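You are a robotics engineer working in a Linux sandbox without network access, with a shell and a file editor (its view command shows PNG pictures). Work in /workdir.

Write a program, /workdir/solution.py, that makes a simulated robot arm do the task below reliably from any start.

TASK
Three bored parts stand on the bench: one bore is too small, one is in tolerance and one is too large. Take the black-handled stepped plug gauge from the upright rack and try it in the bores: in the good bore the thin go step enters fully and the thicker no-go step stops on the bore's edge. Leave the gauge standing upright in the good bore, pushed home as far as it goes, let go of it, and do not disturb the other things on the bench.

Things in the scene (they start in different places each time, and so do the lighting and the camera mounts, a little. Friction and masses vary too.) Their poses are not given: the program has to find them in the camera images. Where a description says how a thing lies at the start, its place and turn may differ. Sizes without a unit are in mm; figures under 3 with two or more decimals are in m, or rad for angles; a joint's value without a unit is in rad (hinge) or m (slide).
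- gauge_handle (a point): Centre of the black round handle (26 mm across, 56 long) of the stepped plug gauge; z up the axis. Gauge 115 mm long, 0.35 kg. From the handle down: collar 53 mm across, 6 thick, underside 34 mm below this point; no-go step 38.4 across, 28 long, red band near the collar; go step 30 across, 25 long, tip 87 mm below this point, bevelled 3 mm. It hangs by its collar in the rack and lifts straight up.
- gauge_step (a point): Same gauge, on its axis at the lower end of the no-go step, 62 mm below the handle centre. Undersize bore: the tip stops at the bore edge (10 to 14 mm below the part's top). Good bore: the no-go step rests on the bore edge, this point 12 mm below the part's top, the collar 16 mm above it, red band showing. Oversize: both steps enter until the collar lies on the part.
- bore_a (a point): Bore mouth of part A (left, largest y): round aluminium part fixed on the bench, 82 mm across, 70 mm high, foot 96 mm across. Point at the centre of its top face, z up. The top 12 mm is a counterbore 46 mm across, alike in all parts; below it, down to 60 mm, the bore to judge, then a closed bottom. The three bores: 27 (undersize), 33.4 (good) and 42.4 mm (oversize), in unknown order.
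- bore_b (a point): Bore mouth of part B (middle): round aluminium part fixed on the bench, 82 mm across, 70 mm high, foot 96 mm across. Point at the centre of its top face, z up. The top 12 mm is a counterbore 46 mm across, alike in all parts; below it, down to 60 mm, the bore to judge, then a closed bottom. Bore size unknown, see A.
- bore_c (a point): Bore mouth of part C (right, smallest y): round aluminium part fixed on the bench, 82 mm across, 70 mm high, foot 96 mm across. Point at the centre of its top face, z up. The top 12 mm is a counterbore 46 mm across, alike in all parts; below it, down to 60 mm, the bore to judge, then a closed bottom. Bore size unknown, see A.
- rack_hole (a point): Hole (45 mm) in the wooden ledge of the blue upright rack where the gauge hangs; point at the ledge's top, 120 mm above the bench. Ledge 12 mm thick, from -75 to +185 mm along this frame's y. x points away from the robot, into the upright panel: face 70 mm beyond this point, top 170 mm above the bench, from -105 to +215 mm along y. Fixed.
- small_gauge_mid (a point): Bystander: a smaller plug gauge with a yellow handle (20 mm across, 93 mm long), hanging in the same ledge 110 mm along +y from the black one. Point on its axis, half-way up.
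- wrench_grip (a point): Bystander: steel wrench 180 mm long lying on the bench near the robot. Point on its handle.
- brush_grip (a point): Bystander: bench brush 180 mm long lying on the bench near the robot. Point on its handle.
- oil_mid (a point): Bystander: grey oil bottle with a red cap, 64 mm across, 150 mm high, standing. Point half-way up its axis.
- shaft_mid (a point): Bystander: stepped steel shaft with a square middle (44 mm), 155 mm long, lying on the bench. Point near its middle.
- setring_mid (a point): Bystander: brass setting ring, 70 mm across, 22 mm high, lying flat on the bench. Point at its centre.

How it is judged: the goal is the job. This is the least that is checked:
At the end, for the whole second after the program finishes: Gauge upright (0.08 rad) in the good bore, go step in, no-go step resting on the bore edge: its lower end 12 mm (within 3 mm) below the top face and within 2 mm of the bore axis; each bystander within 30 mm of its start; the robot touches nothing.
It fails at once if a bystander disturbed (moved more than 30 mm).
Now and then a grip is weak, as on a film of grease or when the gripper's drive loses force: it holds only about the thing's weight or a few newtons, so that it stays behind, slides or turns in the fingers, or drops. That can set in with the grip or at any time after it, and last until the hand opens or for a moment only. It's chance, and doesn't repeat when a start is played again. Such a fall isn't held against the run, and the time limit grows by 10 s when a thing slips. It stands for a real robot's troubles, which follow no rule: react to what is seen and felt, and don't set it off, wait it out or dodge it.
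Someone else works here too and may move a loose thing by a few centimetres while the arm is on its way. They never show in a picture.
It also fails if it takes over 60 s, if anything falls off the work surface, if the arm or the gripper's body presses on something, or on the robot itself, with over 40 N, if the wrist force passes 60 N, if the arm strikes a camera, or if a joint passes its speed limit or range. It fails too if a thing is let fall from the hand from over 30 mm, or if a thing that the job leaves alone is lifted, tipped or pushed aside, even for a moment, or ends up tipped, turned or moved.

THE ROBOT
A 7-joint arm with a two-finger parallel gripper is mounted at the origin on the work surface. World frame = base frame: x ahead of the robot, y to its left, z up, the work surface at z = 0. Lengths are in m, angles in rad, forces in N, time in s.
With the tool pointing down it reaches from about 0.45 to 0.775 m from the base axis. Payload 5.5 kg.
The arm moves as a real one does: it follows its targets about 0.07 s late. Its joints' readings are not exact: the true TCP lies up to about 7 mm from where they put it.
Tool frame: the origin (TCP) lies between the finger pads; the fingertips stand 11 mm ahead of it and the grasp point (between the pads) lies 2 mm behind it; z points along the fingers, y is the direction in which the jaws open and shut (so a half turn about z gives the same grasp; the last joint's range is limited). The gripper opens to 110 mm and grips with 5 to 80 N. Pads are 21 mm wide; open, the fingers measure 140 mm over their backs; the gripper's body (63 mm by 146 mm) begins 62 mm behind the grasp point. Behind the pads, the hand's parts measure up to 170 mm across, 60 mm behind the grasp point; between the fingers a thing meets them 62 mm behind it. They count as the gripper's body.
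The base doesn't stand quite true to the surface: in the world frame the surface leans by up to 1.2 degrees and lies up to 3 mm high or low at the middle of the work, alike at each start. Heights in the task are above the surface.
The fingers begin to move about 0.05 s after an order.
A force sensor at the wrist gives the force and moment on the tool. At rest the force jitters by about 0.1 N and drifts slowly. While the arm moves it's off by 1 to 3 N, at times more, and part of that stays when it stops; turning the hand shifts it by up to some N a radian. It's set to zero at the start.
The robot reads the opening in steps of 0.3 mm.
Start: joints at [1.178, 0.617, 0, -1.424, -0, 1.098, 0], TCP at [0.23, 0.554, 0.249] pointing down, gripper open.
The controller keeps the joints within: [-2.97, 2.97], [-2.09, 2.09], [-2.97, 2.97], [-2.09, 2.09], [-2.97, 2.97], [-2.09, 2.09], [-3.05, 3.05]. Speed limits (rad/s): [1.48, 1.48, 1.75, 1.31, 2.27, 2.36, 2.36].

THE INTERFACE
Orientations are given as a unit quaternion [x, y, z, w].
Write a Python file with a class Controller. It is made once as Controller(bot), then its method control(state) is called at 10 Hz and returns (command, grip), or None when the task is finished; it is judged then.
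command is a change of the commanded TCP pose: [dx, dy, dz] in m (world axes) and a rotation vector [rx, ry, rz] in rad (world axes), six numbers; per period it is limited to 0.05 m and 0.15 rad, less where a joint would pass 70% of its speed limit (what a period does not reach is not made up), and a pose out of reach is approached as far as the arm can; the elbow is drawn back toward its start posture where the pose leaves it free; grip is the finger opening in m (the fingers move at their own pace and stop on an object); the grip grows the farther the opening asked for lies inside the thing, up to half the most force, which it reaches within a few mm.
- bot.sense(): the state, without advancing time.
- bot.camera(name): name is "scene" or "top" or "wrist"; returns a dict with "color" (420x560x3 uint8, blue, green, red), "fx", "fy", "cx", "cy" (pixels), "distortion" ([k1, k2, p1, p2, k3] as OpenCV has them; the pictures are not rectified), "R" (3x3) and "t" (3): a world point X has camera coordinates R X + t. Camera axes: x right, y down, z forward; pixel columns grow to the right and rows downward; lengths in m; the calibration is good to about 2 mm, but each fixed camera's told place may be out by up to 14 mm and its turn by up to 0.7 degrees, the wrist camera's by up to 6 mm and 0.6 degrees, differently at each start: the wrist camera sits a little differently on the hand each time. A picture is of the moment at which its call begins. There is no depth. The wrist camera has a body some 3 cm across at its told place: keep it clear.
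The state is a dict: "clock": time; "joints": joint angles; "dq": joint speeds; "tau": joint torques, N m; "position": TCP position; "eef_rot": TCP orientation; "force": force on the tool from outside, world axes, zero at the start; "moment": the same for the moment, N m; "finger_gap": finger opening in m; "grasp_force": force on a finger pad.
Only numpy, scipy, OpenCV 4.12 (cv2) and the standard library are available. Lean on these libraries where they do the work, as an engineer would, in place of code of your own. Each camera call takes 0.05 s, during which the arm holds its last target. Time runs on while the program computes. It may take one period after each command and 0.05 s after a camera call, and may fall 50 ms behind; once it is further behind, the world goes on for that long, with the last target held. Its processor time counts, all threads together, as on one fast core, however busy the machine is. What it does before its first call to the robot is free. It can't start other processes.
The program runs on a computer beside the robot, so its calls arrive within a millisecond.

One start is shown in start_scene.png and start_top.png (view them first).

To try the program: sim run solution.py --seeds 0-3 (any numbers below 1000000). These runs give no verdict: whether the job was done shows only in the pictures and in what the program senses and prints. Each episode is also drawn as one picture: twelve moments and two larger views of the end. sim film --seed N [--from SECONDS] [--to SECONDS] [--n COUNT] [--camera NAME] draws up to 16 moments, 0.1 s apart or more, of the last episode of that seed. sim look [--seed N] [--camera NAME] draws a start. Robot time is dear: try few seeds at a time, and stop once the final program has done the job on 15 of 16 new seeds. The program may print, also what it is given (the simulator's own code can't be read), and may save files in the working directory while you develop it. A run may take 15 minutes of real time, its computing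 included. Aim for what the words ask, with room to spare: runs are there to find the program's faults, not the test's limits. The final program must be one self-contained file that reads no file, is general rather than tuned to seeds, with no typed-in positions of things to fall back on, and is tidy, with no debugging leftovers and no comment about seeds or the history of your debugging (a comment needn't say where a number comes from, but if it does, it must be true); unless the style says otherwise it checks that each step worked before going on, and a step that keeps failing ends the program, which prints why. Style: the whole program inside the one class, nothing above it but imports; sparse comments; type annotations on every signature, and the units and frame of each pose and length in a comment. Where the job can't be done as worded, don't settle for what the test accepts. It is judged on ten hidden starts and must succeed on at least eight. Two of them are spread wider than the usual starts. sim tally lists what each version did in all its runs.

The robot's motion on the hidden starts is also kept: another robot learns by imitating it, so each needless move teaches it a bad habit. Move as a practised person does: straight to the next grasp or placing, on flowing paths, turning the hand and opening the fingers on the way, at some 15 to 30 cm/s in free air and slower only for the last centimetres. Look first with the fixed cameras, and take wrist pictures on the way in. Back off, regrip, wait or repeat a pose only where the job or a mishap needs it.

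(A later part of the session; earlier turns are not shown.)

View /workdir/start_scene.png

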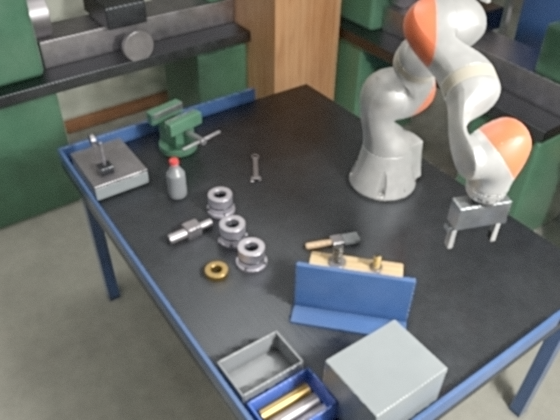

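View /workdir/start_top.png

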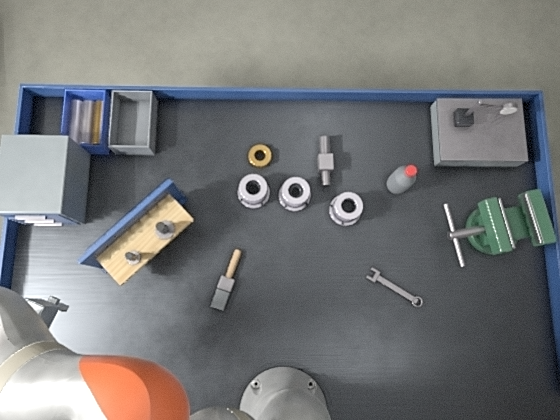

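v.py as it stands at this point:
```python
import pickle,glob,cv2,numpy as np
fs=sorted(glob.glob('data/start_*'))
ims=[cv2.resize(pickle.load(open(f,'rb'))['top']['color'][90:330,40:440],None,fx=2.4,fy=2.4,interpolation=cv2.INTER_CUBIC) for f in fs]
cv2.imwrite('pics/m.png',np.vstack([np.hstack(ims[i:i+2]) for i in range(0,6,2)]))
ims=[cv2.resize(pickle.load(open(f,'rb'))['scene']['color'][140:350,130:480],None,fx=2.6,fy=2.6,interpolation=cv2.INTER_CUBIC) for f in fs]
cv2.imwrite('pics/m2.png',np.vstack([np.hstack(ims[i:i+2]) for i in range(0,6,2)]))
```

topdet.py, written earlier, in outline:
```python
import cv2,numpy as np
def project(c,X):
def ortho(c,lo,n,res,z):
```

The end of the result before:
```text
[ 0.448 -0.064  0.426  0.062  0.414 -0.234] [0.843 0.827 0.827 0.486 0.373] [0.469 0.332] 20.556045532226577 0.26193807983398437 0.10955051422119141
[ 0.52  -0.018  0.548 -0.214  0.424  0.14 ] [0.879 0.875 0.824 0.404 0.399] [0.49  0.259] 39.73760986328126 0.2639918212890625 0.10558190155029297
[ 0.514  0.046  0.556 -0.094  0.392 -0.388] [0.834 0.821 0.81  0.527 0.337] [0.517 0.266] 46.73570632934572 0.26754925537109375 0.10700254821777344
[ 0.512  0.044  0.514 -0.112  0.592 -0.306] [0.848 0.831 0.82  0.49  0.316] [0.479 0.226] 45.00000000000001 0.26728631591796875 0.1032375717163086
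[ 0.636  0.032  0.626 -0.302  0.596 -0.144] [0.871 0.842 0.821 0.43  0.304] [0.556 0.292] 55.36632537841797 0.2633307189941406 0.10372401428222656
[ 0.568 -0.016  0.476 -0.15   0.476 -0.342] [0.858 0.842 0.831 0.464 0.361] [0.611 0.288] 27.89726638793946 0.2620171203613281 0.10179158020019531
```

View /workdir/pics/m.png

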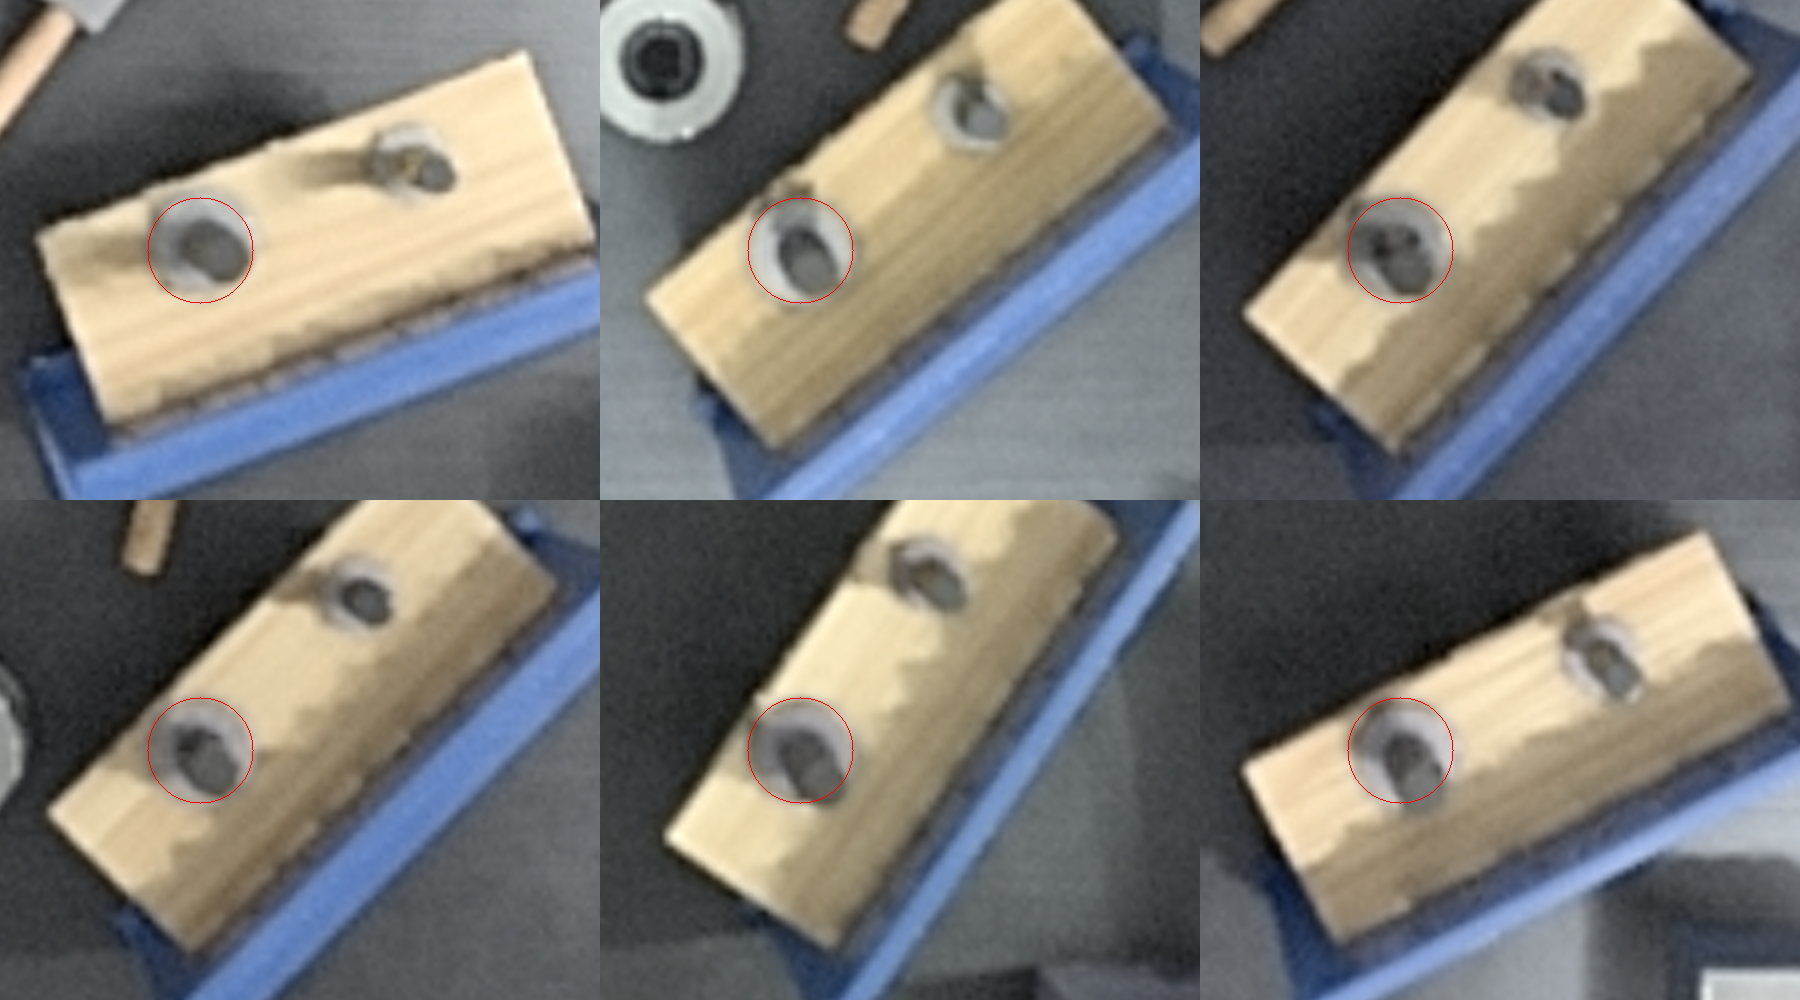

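```bash
cd /workdir; cat > fly.py <<'E'
import pickle,time,numpy as np,cv2
from scipy.spatial.transform import Rotation as Rot
E
sed -n '2,/^if __name__/p' topdet.py | sed '$d' >> fly.py; cat >> fly.py <<'E'
class Controller:
    def __init__(s,bot):
        s.bot=bot;s.g=s.run();s.log=[]
    def control(s,st):
        s.st=st
        return next(s.g,None)
    def mv(s,p,yaw,T,grip):
        p0=s.p.copy();y0=s.yaw;n=int(T*10)
        for k in range(1,n+1):
            u=k/n;u=u*u*(3-2*u)
            q=p0+(np.array(p)-p0)*u;y=y0+(yaw-y0)*u
            c=s.bot.camera('wrist');s.log.append((s.st,c,s.p.copy()))
            d=[*(q-s.p),0,0,y-s.yaw];s.p=q;s.yaw=y
            yield d,grip
    def run(s):
        top=s.bot.camera('top')
        p,sc,ctr,X,Y,w,h,im=detect(top);hole=ctr-.055*Y+X*(h/2-.07)
        s.p=s.st['position'].copy();s.yaw=1.178
        az=lambda q:np.arctan2(q[1],q[0])
        yield from s.mv([*hole,.25],az(hole),2,.08)
        yield from s.mv([*hole,.21],az(hole),.6,.08)
        yield from s.mv([*hole,.21],az(hole),.3,.08)
        yield from s.mv([*hole,.24],az(hole),.5,.08)
        for q in sorted(p[:3],key=lambda q:-q[1]):
            yield from s.mv([*q,.22],az(q),1.3,.026)
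        pickle.dump((top,hole,p[:3],s.log),open(f'data/fly_{hole[0]:.3f}.pkl','wb'))
E
sim run fly.py --seeds 0-2; ls data pics
```

```text
seed 0: ran (12.46 s, 0.16 s of it while the program computed)
  peaks (forces smoothed over 0.04 s; joint_speed as a share of its limit): {'wrist_N': 6.77, 'joint_speed': 0.32}
seed 1: ran (12.5 s, 0.2 s of it while the program computed)
  peaks (forces smoothed over 0.04 s; joint_speed as a share of its limit): {'wrist_N': 8.17, 'joint_speed': 0.3}
seed 2: ran (12.44 s, 0.14 s of it while the program computed)
  peaks (forces smoothed over 0.04 s; joint_speed as a share of its limit): {'wrist_N': 9.47, 'joint_speed': 0.37}
seed 0 drawn, picture: /workdir/pics/film_9_0.png
seed 1 drawn, picture: /workdir/pics/film_9_1.png
seed 2 drawn, picture: /workdir/pics/film_9_2.png
3 run
data:
fly_0.474.pkl
fly_0.512.pkl
fly_0.545.pkl
start_1799216672882568582.pkl
start_1799216672998734651.pkl
start_1799216673539651816.pkl
start_1799216673584513052.pkl
start_1799216675475735604.pkl
start_1799216675573088189.pkl

pics:
film_9_0.png
film_9_1.png
film_9_2.png
look_1.png
look_2.png
m.png
m2.png
```

```bash
cd /workdir; cat > v.py <<'E'
import pickle,glob,cv2,numpy as np
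np.set_printoptions(precision=4,suppress=True,linewidth=200)
o=[]
for f in sorted(glob.glob('data/fly_*')):
    top,hole,p,log=pickle.load(open(f,'rb'))
    o.append(np.vstack([log[i][1]['color'] for i in (13,28,46,59)]))
cv2.imwrite('pics/m.png',np.hstack(o))
for st,c,p in log[:36]: print(round(st['clock'],3),p,st['position']-p,st['force'],st['moment'],st['finger_gap'])
E
python v.py
```

View /workdir/pics/m.png

```text
0.0 [0.2297 0.5543 0.2485] [0. 0. 0.] [0. 0. 0.] [ 0.0007  0.0035 -0.0019] 0.11052
0.342 [0.232  0.5519 0.2485] [-0.0015  0.0016 -0.    ] [-1.0475  0.1397 -0.4692] [ 0.0226  0.0231 -0.0035] 0.10131
0.492 [0.2385 0.5448 0.2486] [-0.0043  0.0045 -0.0001] [-0.9171  0.5048 -0.517 ] [ 0.0648  0.0638 -0.0022] 0.081048
0.642 [0.2488 0.5338 0.2486] [-0.0068  0.0072 -0.0001] [-2.2674  2.6749  0.1137] [0.1005 0.0968 0.007 ] 0.08012699999999999
0.792 [0.2625 0.5191 0.2487] [-0.0089  0.0095 -0.0001] [-2.319   1.2899  1.1308] [0.1256 0.1318 0.0112] 0.08012699999999999
0.942 [0.279  0.5014 0.2487] [-0.0107  0.0115 -0.0001] [-3.4034  2.2151  0.6858] [0.1631 0.1492 0.0055] 0.08012699999999999
1.092 [0.2979 0.4812 0.2488] [-0.0122  0.0132 -0.0001] [-1.9509  1.9963  0.3622] [0.1702 0.1661 0.0109] 0.08012699999999999
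1.242 [0.3186 0.459  0.2489] [-0.0134  0.0145 -0.0001] [-3.1678  3.0658  0.0895] [ 0.1913  0.1751 -0.0057] 0.08012699999999999
1.392 [0.3408 0.4352 0.249 ] [-0.0142  0.0155 -0.0001] [-2.3708  1.8298 -2.1127] [0.2057 0.1887 0.0102] 0.08012699999999999
1.542 [0.3639 0.4104 0.2491] [-0.0148  0.0162 -0.0001] [-3.143   4.954  -2.4016] [0.2175 0.1899 0.0087] 0.08012699999999999
1.692 [0.3875 0.3851 0.2493] [-0.0151  0.0166 -0.0001] [-2.6089  2.6146 -1.383 ] [0.2286 0.1877 0.012 ] 0.08012699999999999
1.842 [0.4111 0.3598 0.2494] [-0.0151  0.0165 -0.0001] [-1.1755  3.4016 -0.6831] [0.2257 0.1878 0.0084] 0.08012699999999999
1.992 [0.4342 0.335  0.2495] [-0.0148  0.0162 -0.0001] [-4.9953  4.4679 -1.2996] [0.2249 0.1825 0.0061] 0.08012699999999999
2.142 [0.4564 0.3112 0.2496] [-0.0142  0.0156 -0.0001] [-3.2782  3.1941  0.2301] [0.2207 0.1672 0.0124] 0.08012699999999999
2.292 [0.4772 0.289  0.2497] [-0.0133  0.0146 -0.0001] [-1.1396  3.4005 -1.4574] [0.2029 0.1534 0.0176] 0.08012699999999999
2.442 [0.496  0.2688 0.2498] [-0.0121  0.0132 -0.0001] [-3.9884  2.528  -0.1292] [0.1749 0.148  0.0129] 0.08012699999999999
2.592 [0.5125 0.2511 0.2498] [-0.0105  0.0116 -0.0001] [-2.0122  2.9829  0.3692] [0.1573 0.1231 0.0133] 0.08012699999999999
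2.742 [0.5262 0.2364 0.2499] [-0.0087  0.0095 -0.    ] [-1.1349  2.9356 -1.3216] [0.13   0.0963 0.0109] 0.08012699999999999
2.892 [0.5365 0.2254 0.25  ] [-0.0066  0.0072 -0.    ] [-2.8039  2.1605 -0.621 ] [0.0953 0.073  0.0017] 0.08012699999999999
3.042 [0.5431 0.2183 0.25  ] [-0.0042  0.0045 -0.    ] [-0.2498  0.0686  0.4322] [0.0621 0.0477 0.008 ] 0.08012699999999999
3.192 [0.5454 0.2159 0.25  ] [-0.0014  0.0015 -0.    ] [-0.5101 -0.1262  0.0629] [0.015  0.0053 0.0122] 0.08012699999999999
3.342 [0.5454 0.2159 0.247 ] [ 0.0001 -0.      0.0019] [ 0.5421 -0.6526  1.0454] [-0.0083 -0.0068  0.0051] 0.08012699999999999
3.492 [0.5454 0.2159 0.2396] [0.0001 0.     0.0048] [-0.5023 -0.1733  1.2897] [ 0.0023 -0.0098 -0.0023] 0.08012699999999999
3.642 [0.5454 0.2159 0.23  ] [0.0001 0.     0.0062] [-0.2001 -1.2715  2.1221] [ 0.001  -0.0131 -0.0012] 0.08012699999999999
3.792 [0.5454 0.2159 0.2204] [0.0001 0.     0.0062] [-0.5084  0.0714  1.6178] [-0.0025 -0.0114  0.0067] 0.08012699999999999
3.942 [0.5454 0.2159 0.213 ] [0.0001 0.     0.0048] [0.8708 0.358  1.3386] [-0.0058 -0.0159  0.0028] 0.08012699999999999
4.092 [0.5454 0.2159 0.21  ] [-0.     -0.      0.0019] [ 0.3853 -0.6768  0.1576] [ 0.0005 -0.0108 -0.0043] 0.08012699999999999
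4.242 [0.5454 0.2159 0.21  ] [-0. -0. -0.] [-0.2244 -0.4263  0.0674] [-0.0035 -0.0043  0.0047] 0.08012699999999999
4.392 [0.5454 0.2159 0.21  ] [ 0. -0. -0.] [-0.2374 -0.4028  0.2586] [ 0.0013 -0.0085  0.0057] 0.08012699999999999
4.542 [0.5454 0.2159 0.21  ] [ 0. -0. -0.] [-0.1082 -0.5419  0.1676] [-0.0006 -0.009   0.0034] 0.08012699999999999
4.692 [0.5454 0.2159 0.2131] [-0.0001 -0.     -0.002 ] [-0.1419 -0.5618  0.3466] [-0.0111 -0.0084  0.0042] 0.08012699999999999
4.842 [0.5454 0.2159 0.2206] [-0.0001 -0.     -0.0048] [ 0.1369  0.8745 -1.2964] [-0.0134 -0.0011 -0.0018] 0.08012699999999999
4.992 [0.5454 0.2159 0.2294] [-0.0001 -0.     -0.0057] [-0.8683 -0.796  -2.7331] [-0.0105  0.0057  0.0101] 0.08012699999999999
5.142 [0.5454 0.2159 0.2369] [-0.     -0.     -0.0048] [-0.8441 -0.8545 -1.2084] [-0.0065 -0.0037  0.0131] 0.08012699999999999
5.292 [0.5454 0.2159 0.24  ] [ 0.     0.    -0.002] [-0.4716  0.0255 -0.7543] [-0.0114 -0.0042  0.0133] 0.08012699999999999
5.442 [0.5448 0.213  0.2397] [0.0004 0.0019 0.0002] [-0.5578  0.4876  0.3996] [ 0.0252 -0.0141  0.0051] 0.070917
```

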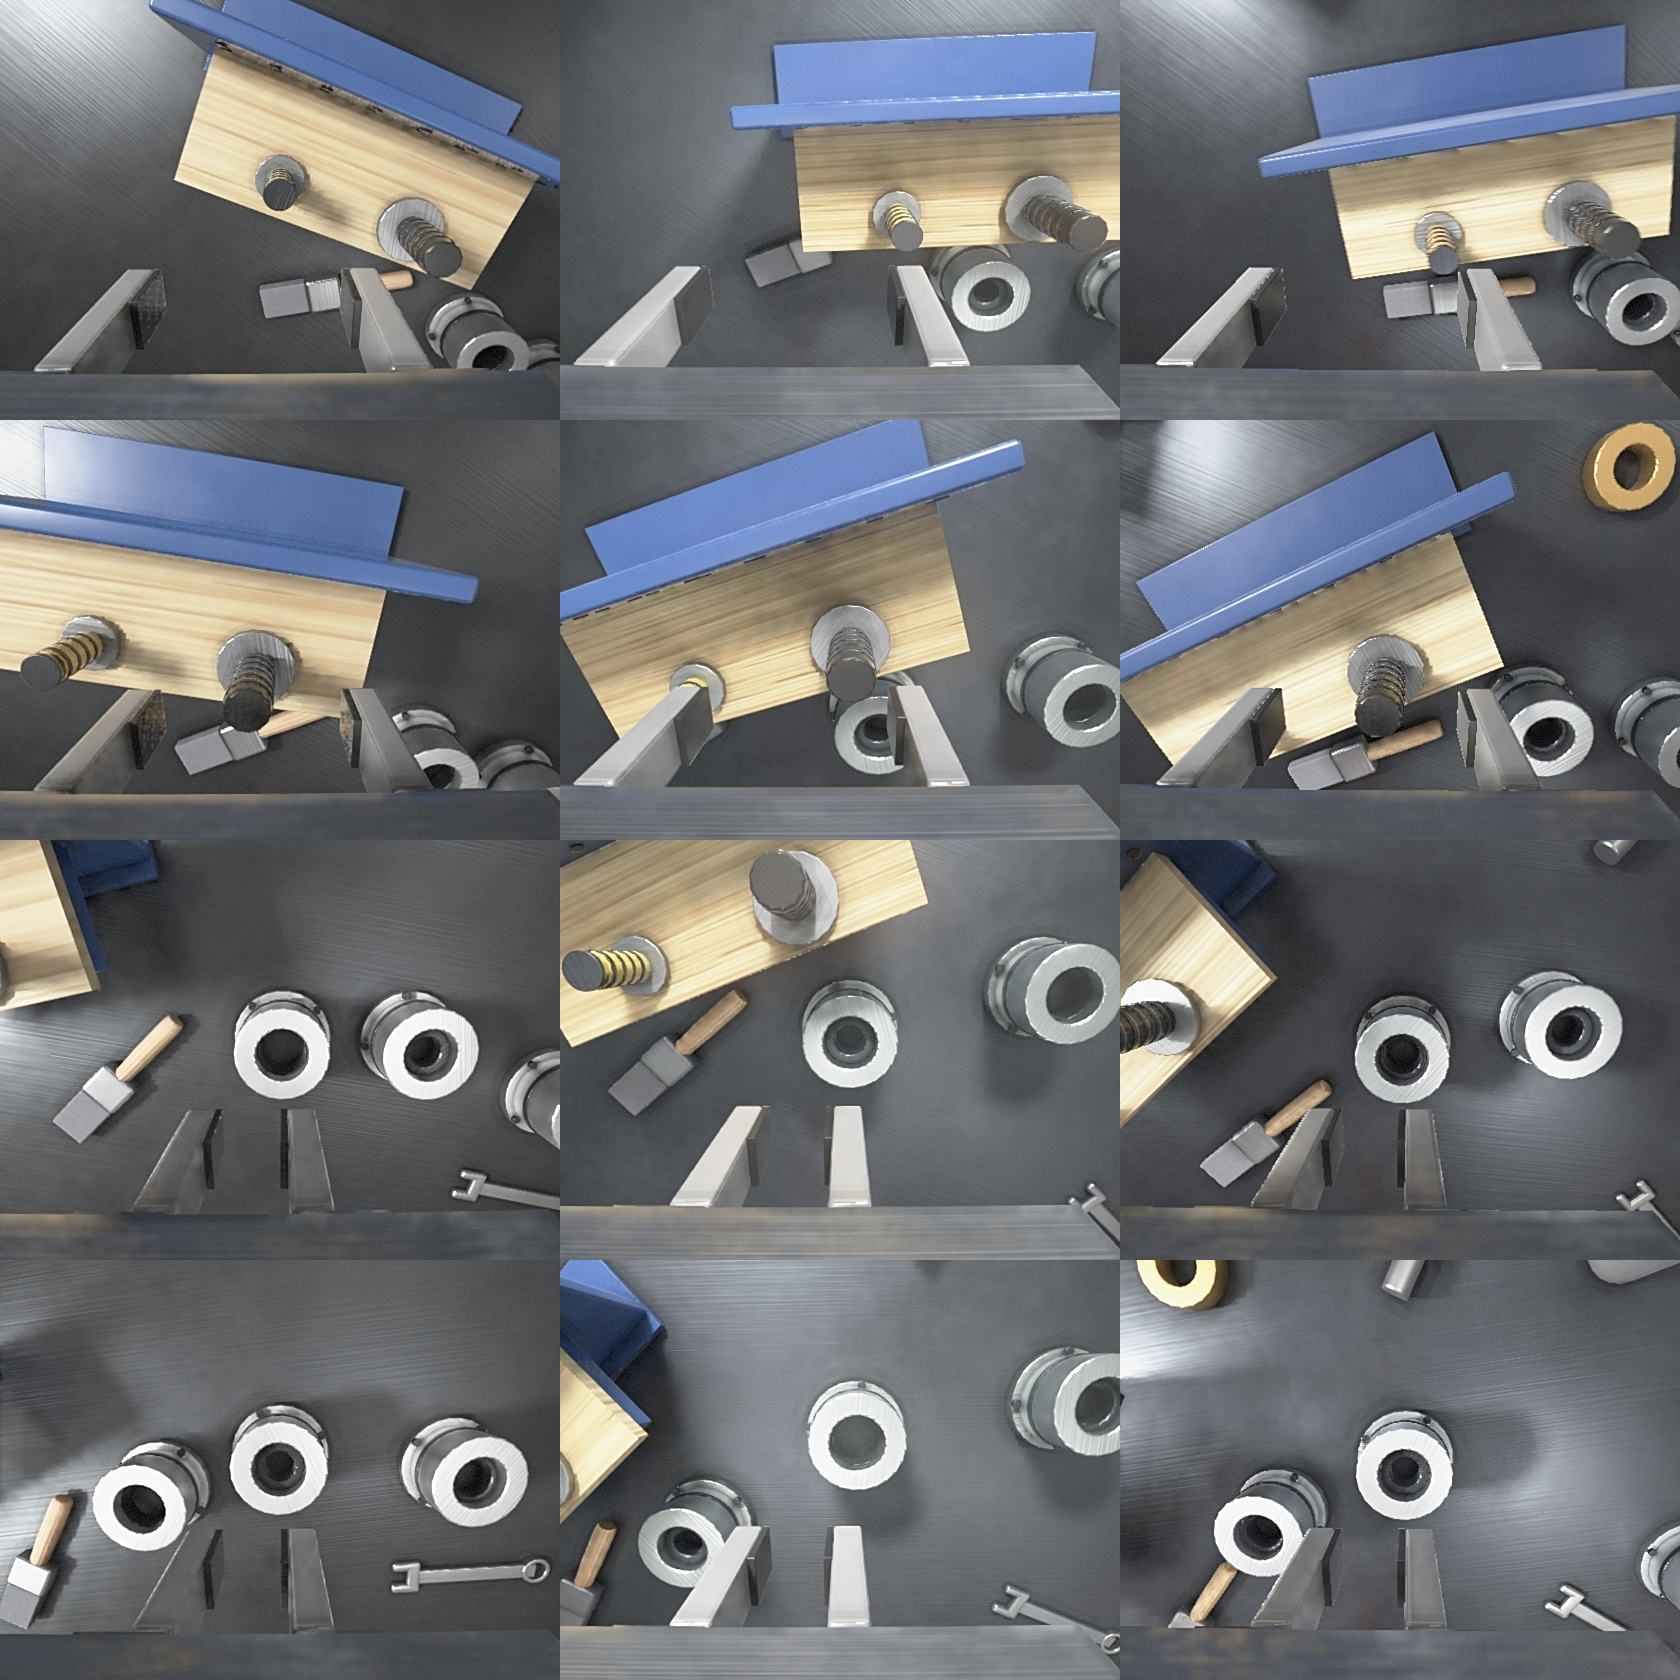

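```bash
cd /workdir; cat > v.py <<'E'
import pickle,glob,cv2,numpy as np
from topdet import *
from scipy.spatial.transform import Rotation as Rot
np.set_printoptions(precision=4,suppress=True,linewidth=200)
o=[];o2=[]
for f in sorted(glob.glob('data/fly_*')):
    top,hole,p,log=pickle.load(open(f,'rb'))
    for q in sorted(p,key=lambda q:-q[1]):
        row=[ortho(top,q-.06,(200,200),.0006,.07)]
        for i in (20,28,36,42,47,53,60,66):
            row.append(ortho(log[i][1],q-.06,(200,200),.0006,.07))
        o.append(np.hstack(row))
    o2.append(np.vstack([cv2.resize(log[i][1]['color'][190:390,110:410],None,fx=2.2,fy=2.2,interpolation=cv2.INTER_CUBIC) for i in (20,28,46)]))
    for i in (0,8,12,28):
        st,c,_=log[i];R=Rot.from_quat(st['eef_rot']).as_matrix();print(R.T@(-c['R'].T@c['t']-st['position']),(c['R']@R).ravel())
cv2.imwrite('pics/m.png',np.vstack(o));cv2.imwrite('pics/m2.png',np.hstack(o2))
E
python v.py
```

View /workdir/pics/m.png

View /workdir/pics/m2.png

```text
[-0.0735 -0.0171 -0.1271] [-0.0004 -1.      0.0001  0.9566 -0.0004 -0.2915  0.2915 -0.0001  0.9566]
[-0.0735 -0.0171 -0.1271] [-0.0004 -1.      0.0001  0.9566 -0.0004 -0.2915  0.2915 -0.0001  0.9566]
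[-0.0735 -0.0171 -0.1271] [-0.0004 -1.      0.0001  0.9566 -0.0004 -0.2915  0.2915 -0.0001  0.9566]
[-0.0735 -0.0171 -0.1271] [-0.0004 -1.      0.0001  0.9566 -0.0004 -0.2915  0.2915 -0.0001  0.9566]
[-0.0735 -0.0171 -0.1271] [-0.0004 -1.      0.0001  0.9566 -0.0004 -0.2915  0.2915 -0.0001  0.9566]
[-0.0735 -0.0171 -0.1271] [-0.0004 -1.      0.0001  0.9566 -0.0004 -0.2915  0.2915 -0.0001  0.9566]
[-0.0735 -0.0171 -0.1271] [-0.0004 -1.      0.0001  0.9566 -0.0004 -0.2915  0.2915 -0.      0.9566]
[-0.0735 -0.0171 -0.1271] [-0.0004 -1.      0.0001  0.9566 -0.0004 -0.2915  0.2915 -0.0001  0.9566]
[-0.0735 -0.0171 -0.1271] [-0.0004 -1.      0.0001  0.9566 -0.0004 -0.2915  0.2915 -0.      0.9566]
[-0.0735 -0.0171 -0.1271] [-0.0004 -1.      0.0001  0.9566 -0.0004 -0.2915  0.2915 -0.      0.9566]
[-0.0735 -0.0171 -0.1271] [-0.0004 -1.      0.0001  0.9566 -0.0004 -0.2915  0.2915 -0.      0.9566]
[-0.0735 -0.0171 -0.1271] [-0.0004 -1.      0.0001  0.9566 -0.0004 -0.2915  0.2915 -0.0001  0.9566]
```

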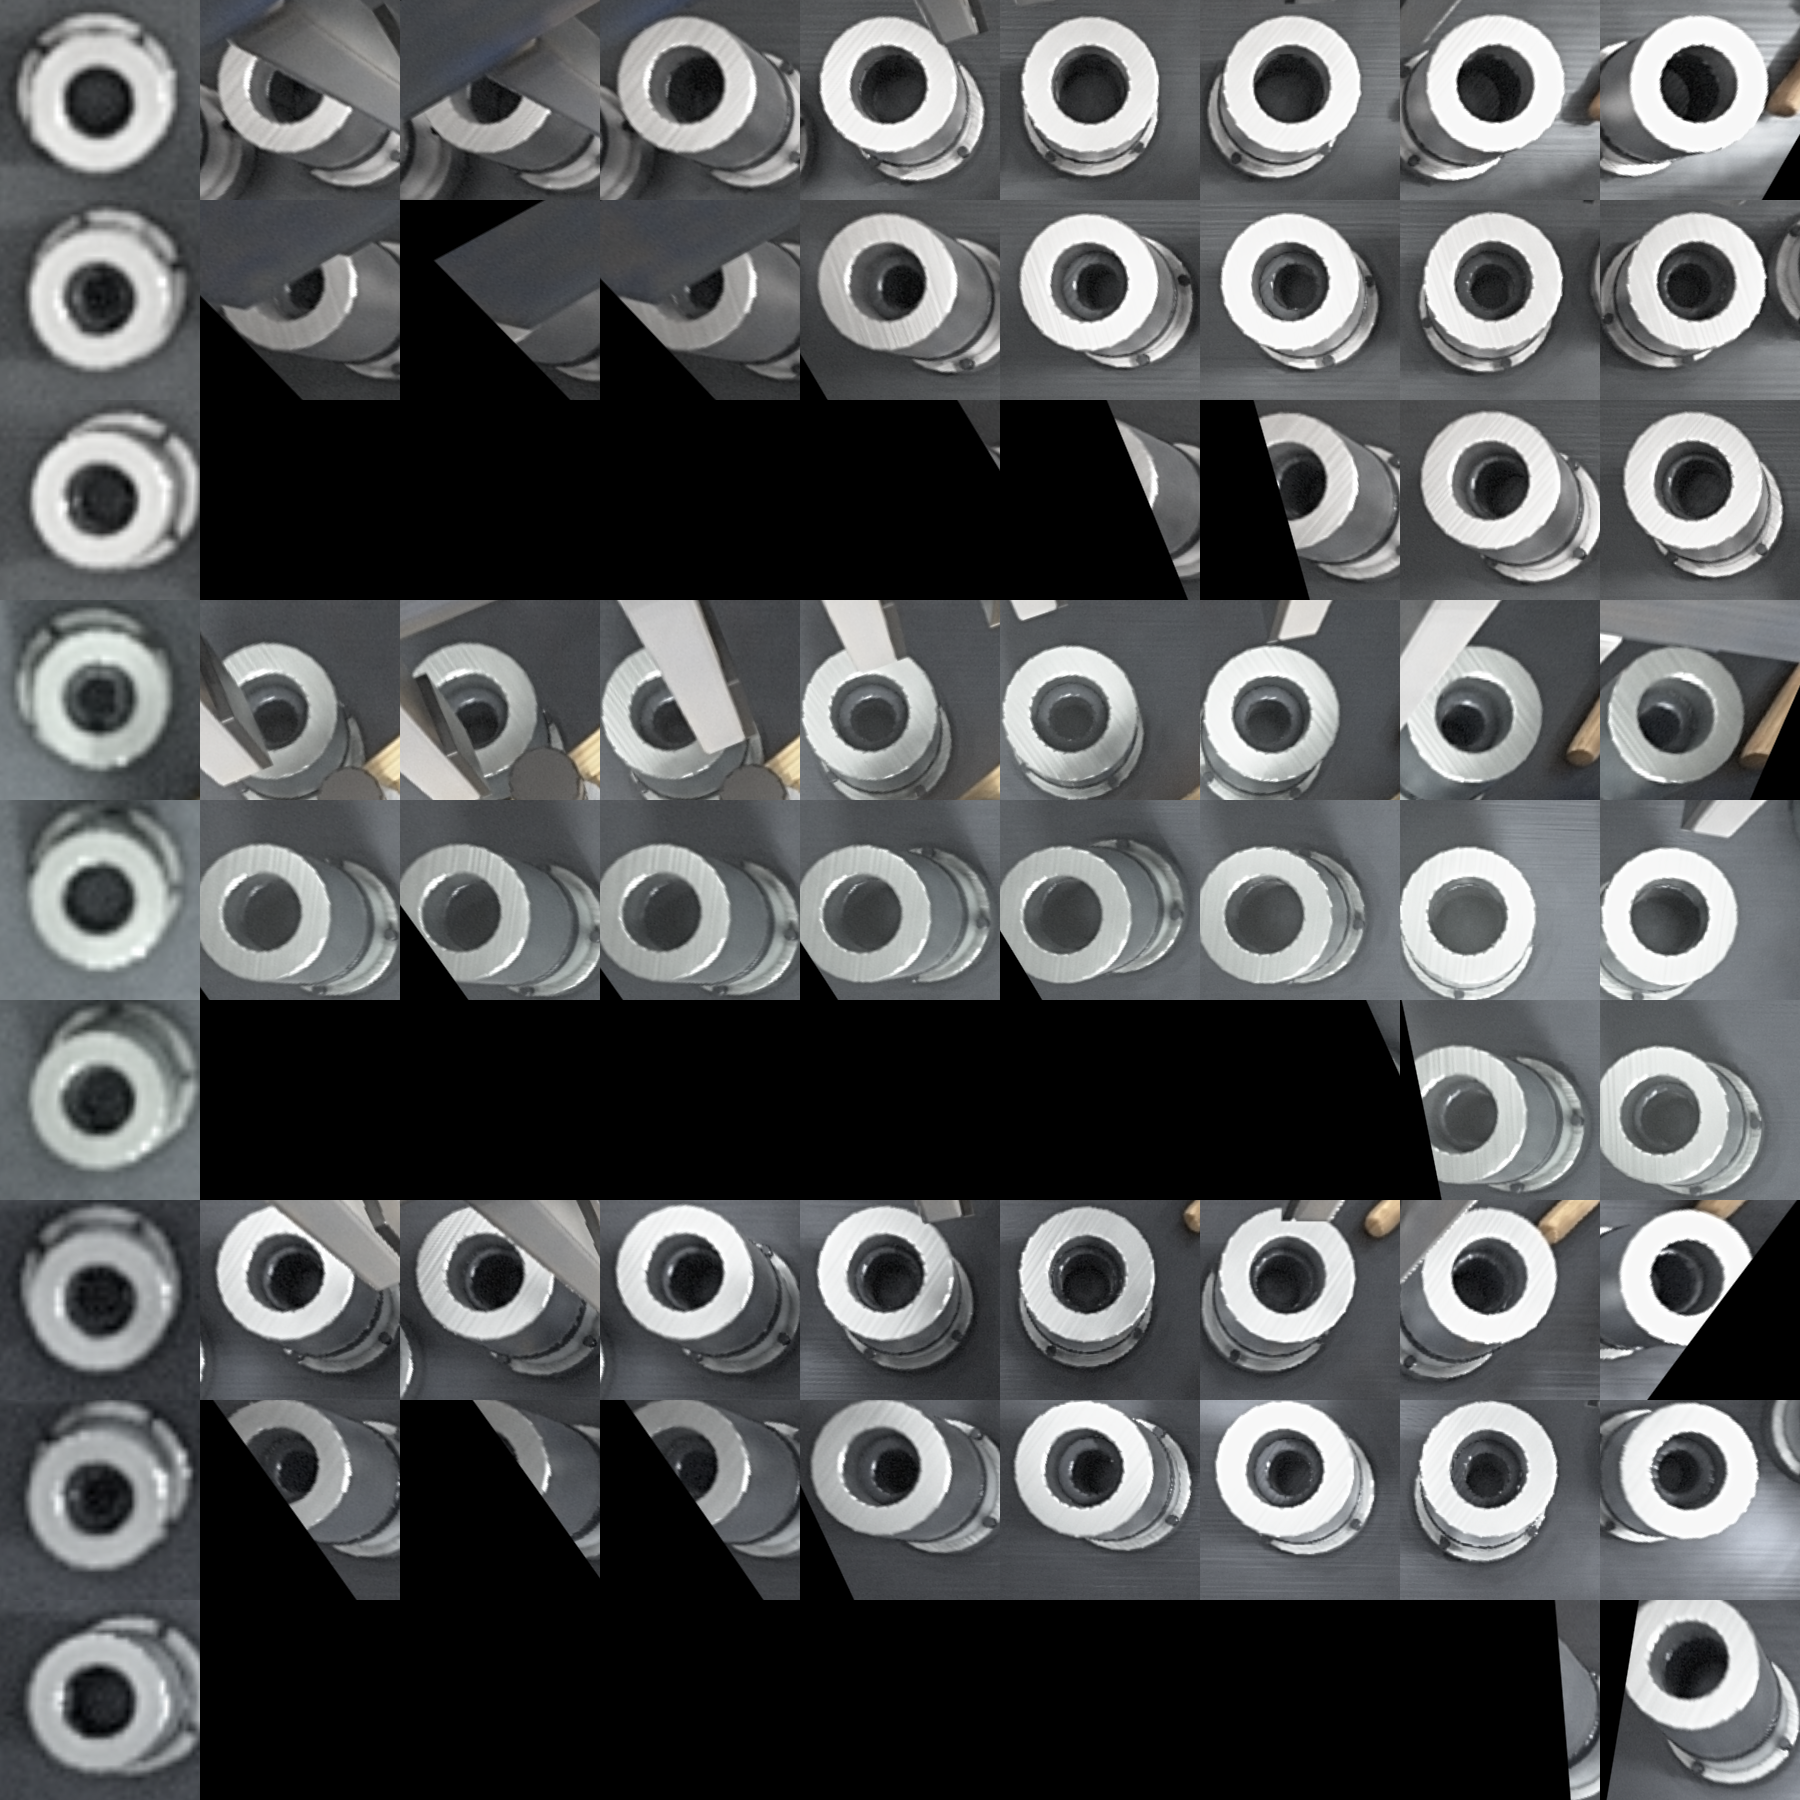

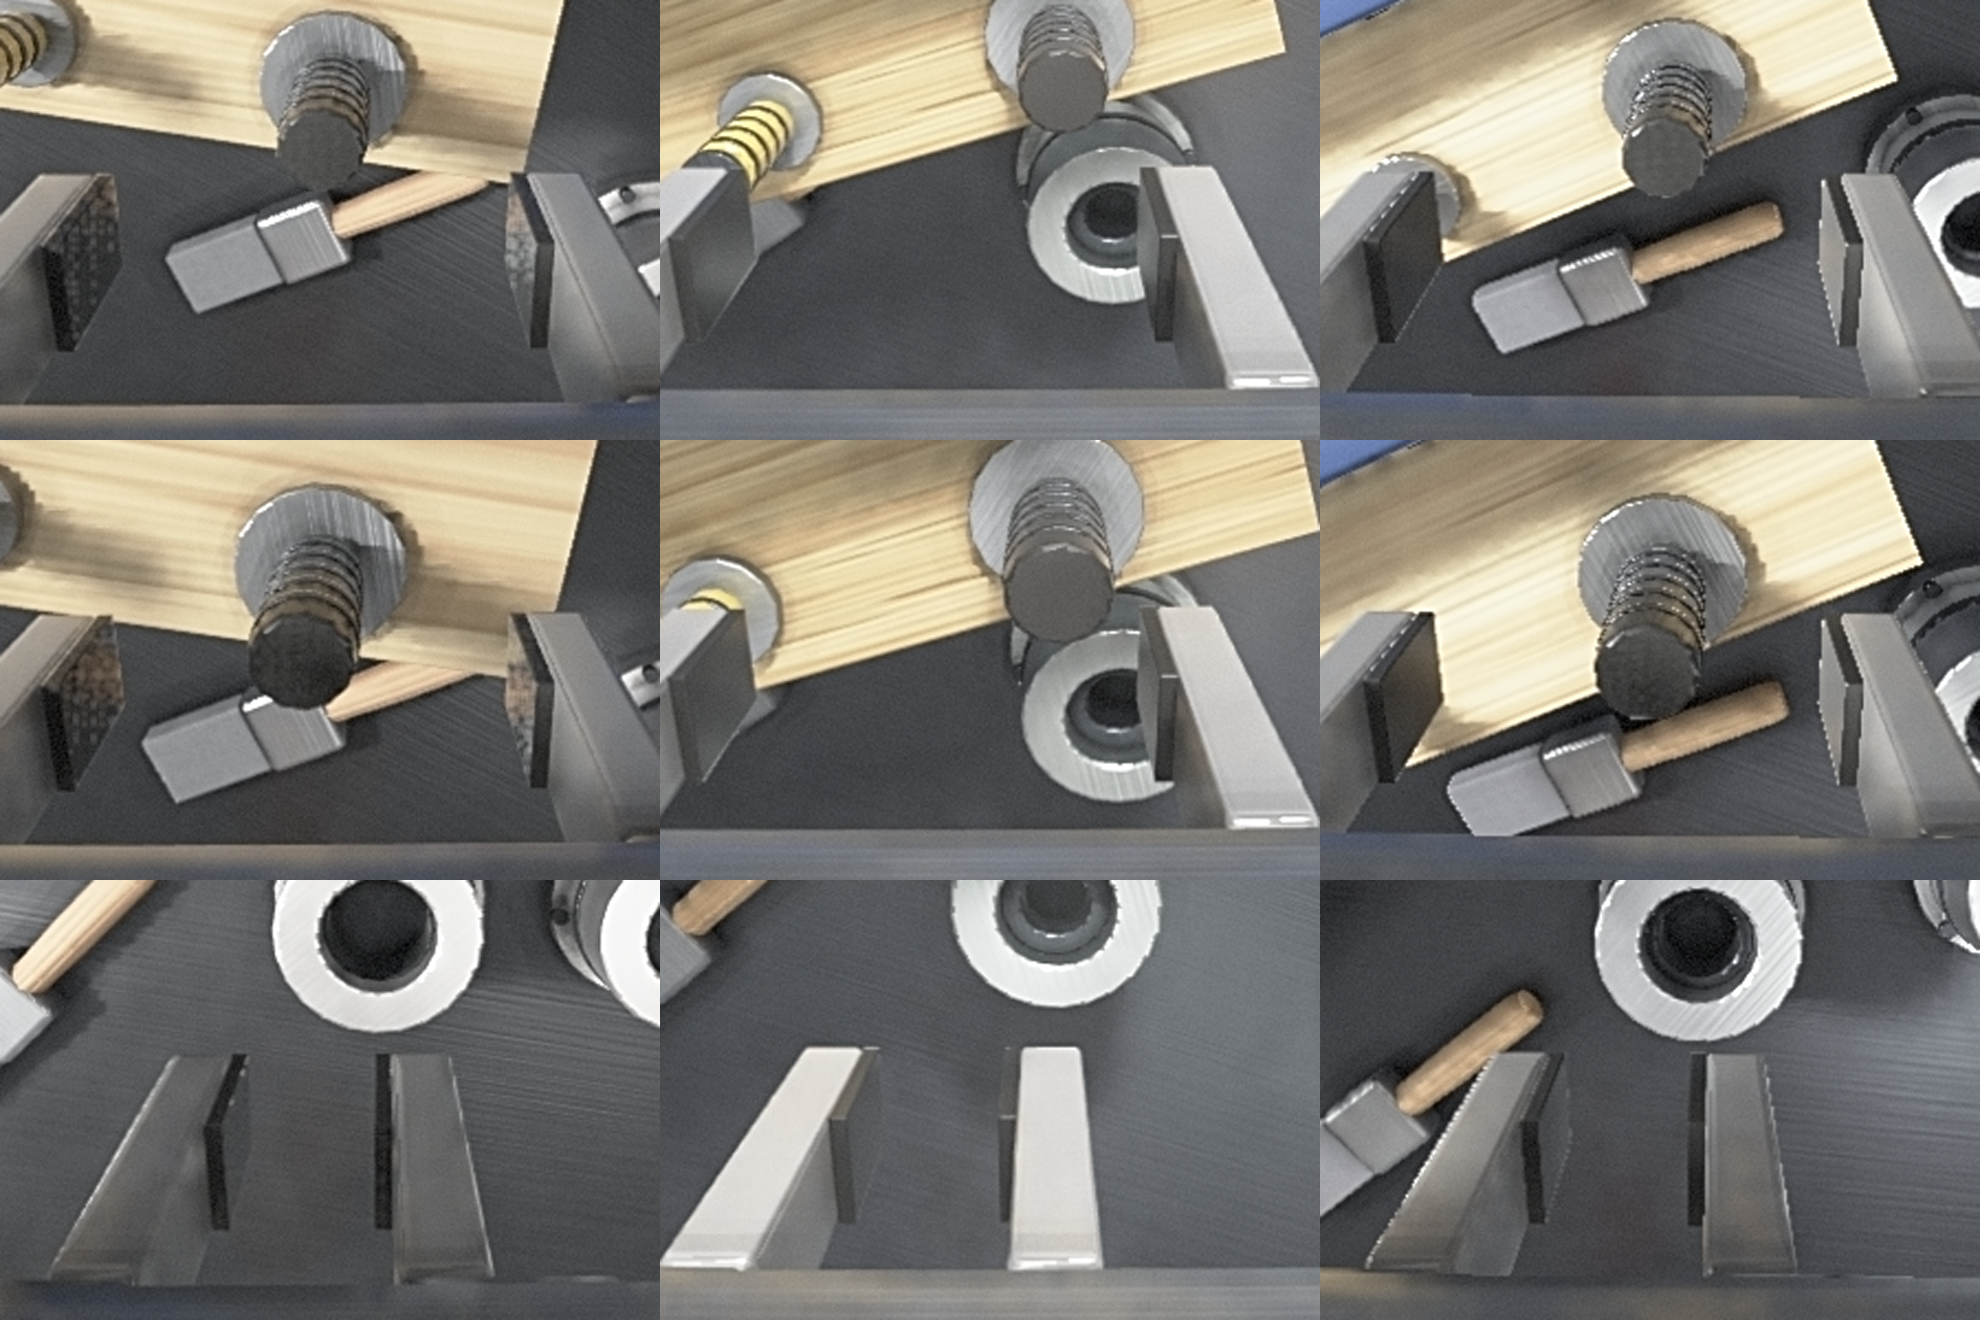

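```bash
cd /workdir; cat > v.py <<'E'
import pickle,glob,cv2,numpy as np
from topdet import *
from scipy.spatial.transform import Rotation as Rot
np.set_printoptions(precision=4,suppress=True,linewidth=200)
o=[]
for f in sorted(glob.glob('data/start_*')):
    d=pickle.load(open(f,'rb'));c=d['wrist'];st=d['st']
    R=Rot.from_quat(st['eef_rot']).as_matrix()
    # rectify on the plane x=-0.0105
    res=.0002
    z,y=np.meshgrid(np.arange(.025,-.07,-res),np.arange(.085,-.085,-res),indexing='ij')
    X=np.stack([np.full(y.shape,-.0105),y,z],-1)@R.T+st['position']
    im=cv2.remap(c['color'],project(c,X).reshape(*y.shape,2).astype(np.float32),None,cv2.INTER_CUBIC)
    g=st['finger_gap']/2
    for yy in (g,g+.015,-g,-g-.015): cv2.line(im,(int((.085-yy)/res),0),(int((.085-yy)/res),100),(0,0,255))
    cv2.line(im,(0,70),(900,70),(0,0,255))
    o.append(im)
cv2.imwrite('pics/m.png',np.vstack([np.hstack(o[i:i+2]) for i in (0,2,4)]))
E
python v.py
```

View /workdir/pics/m.png

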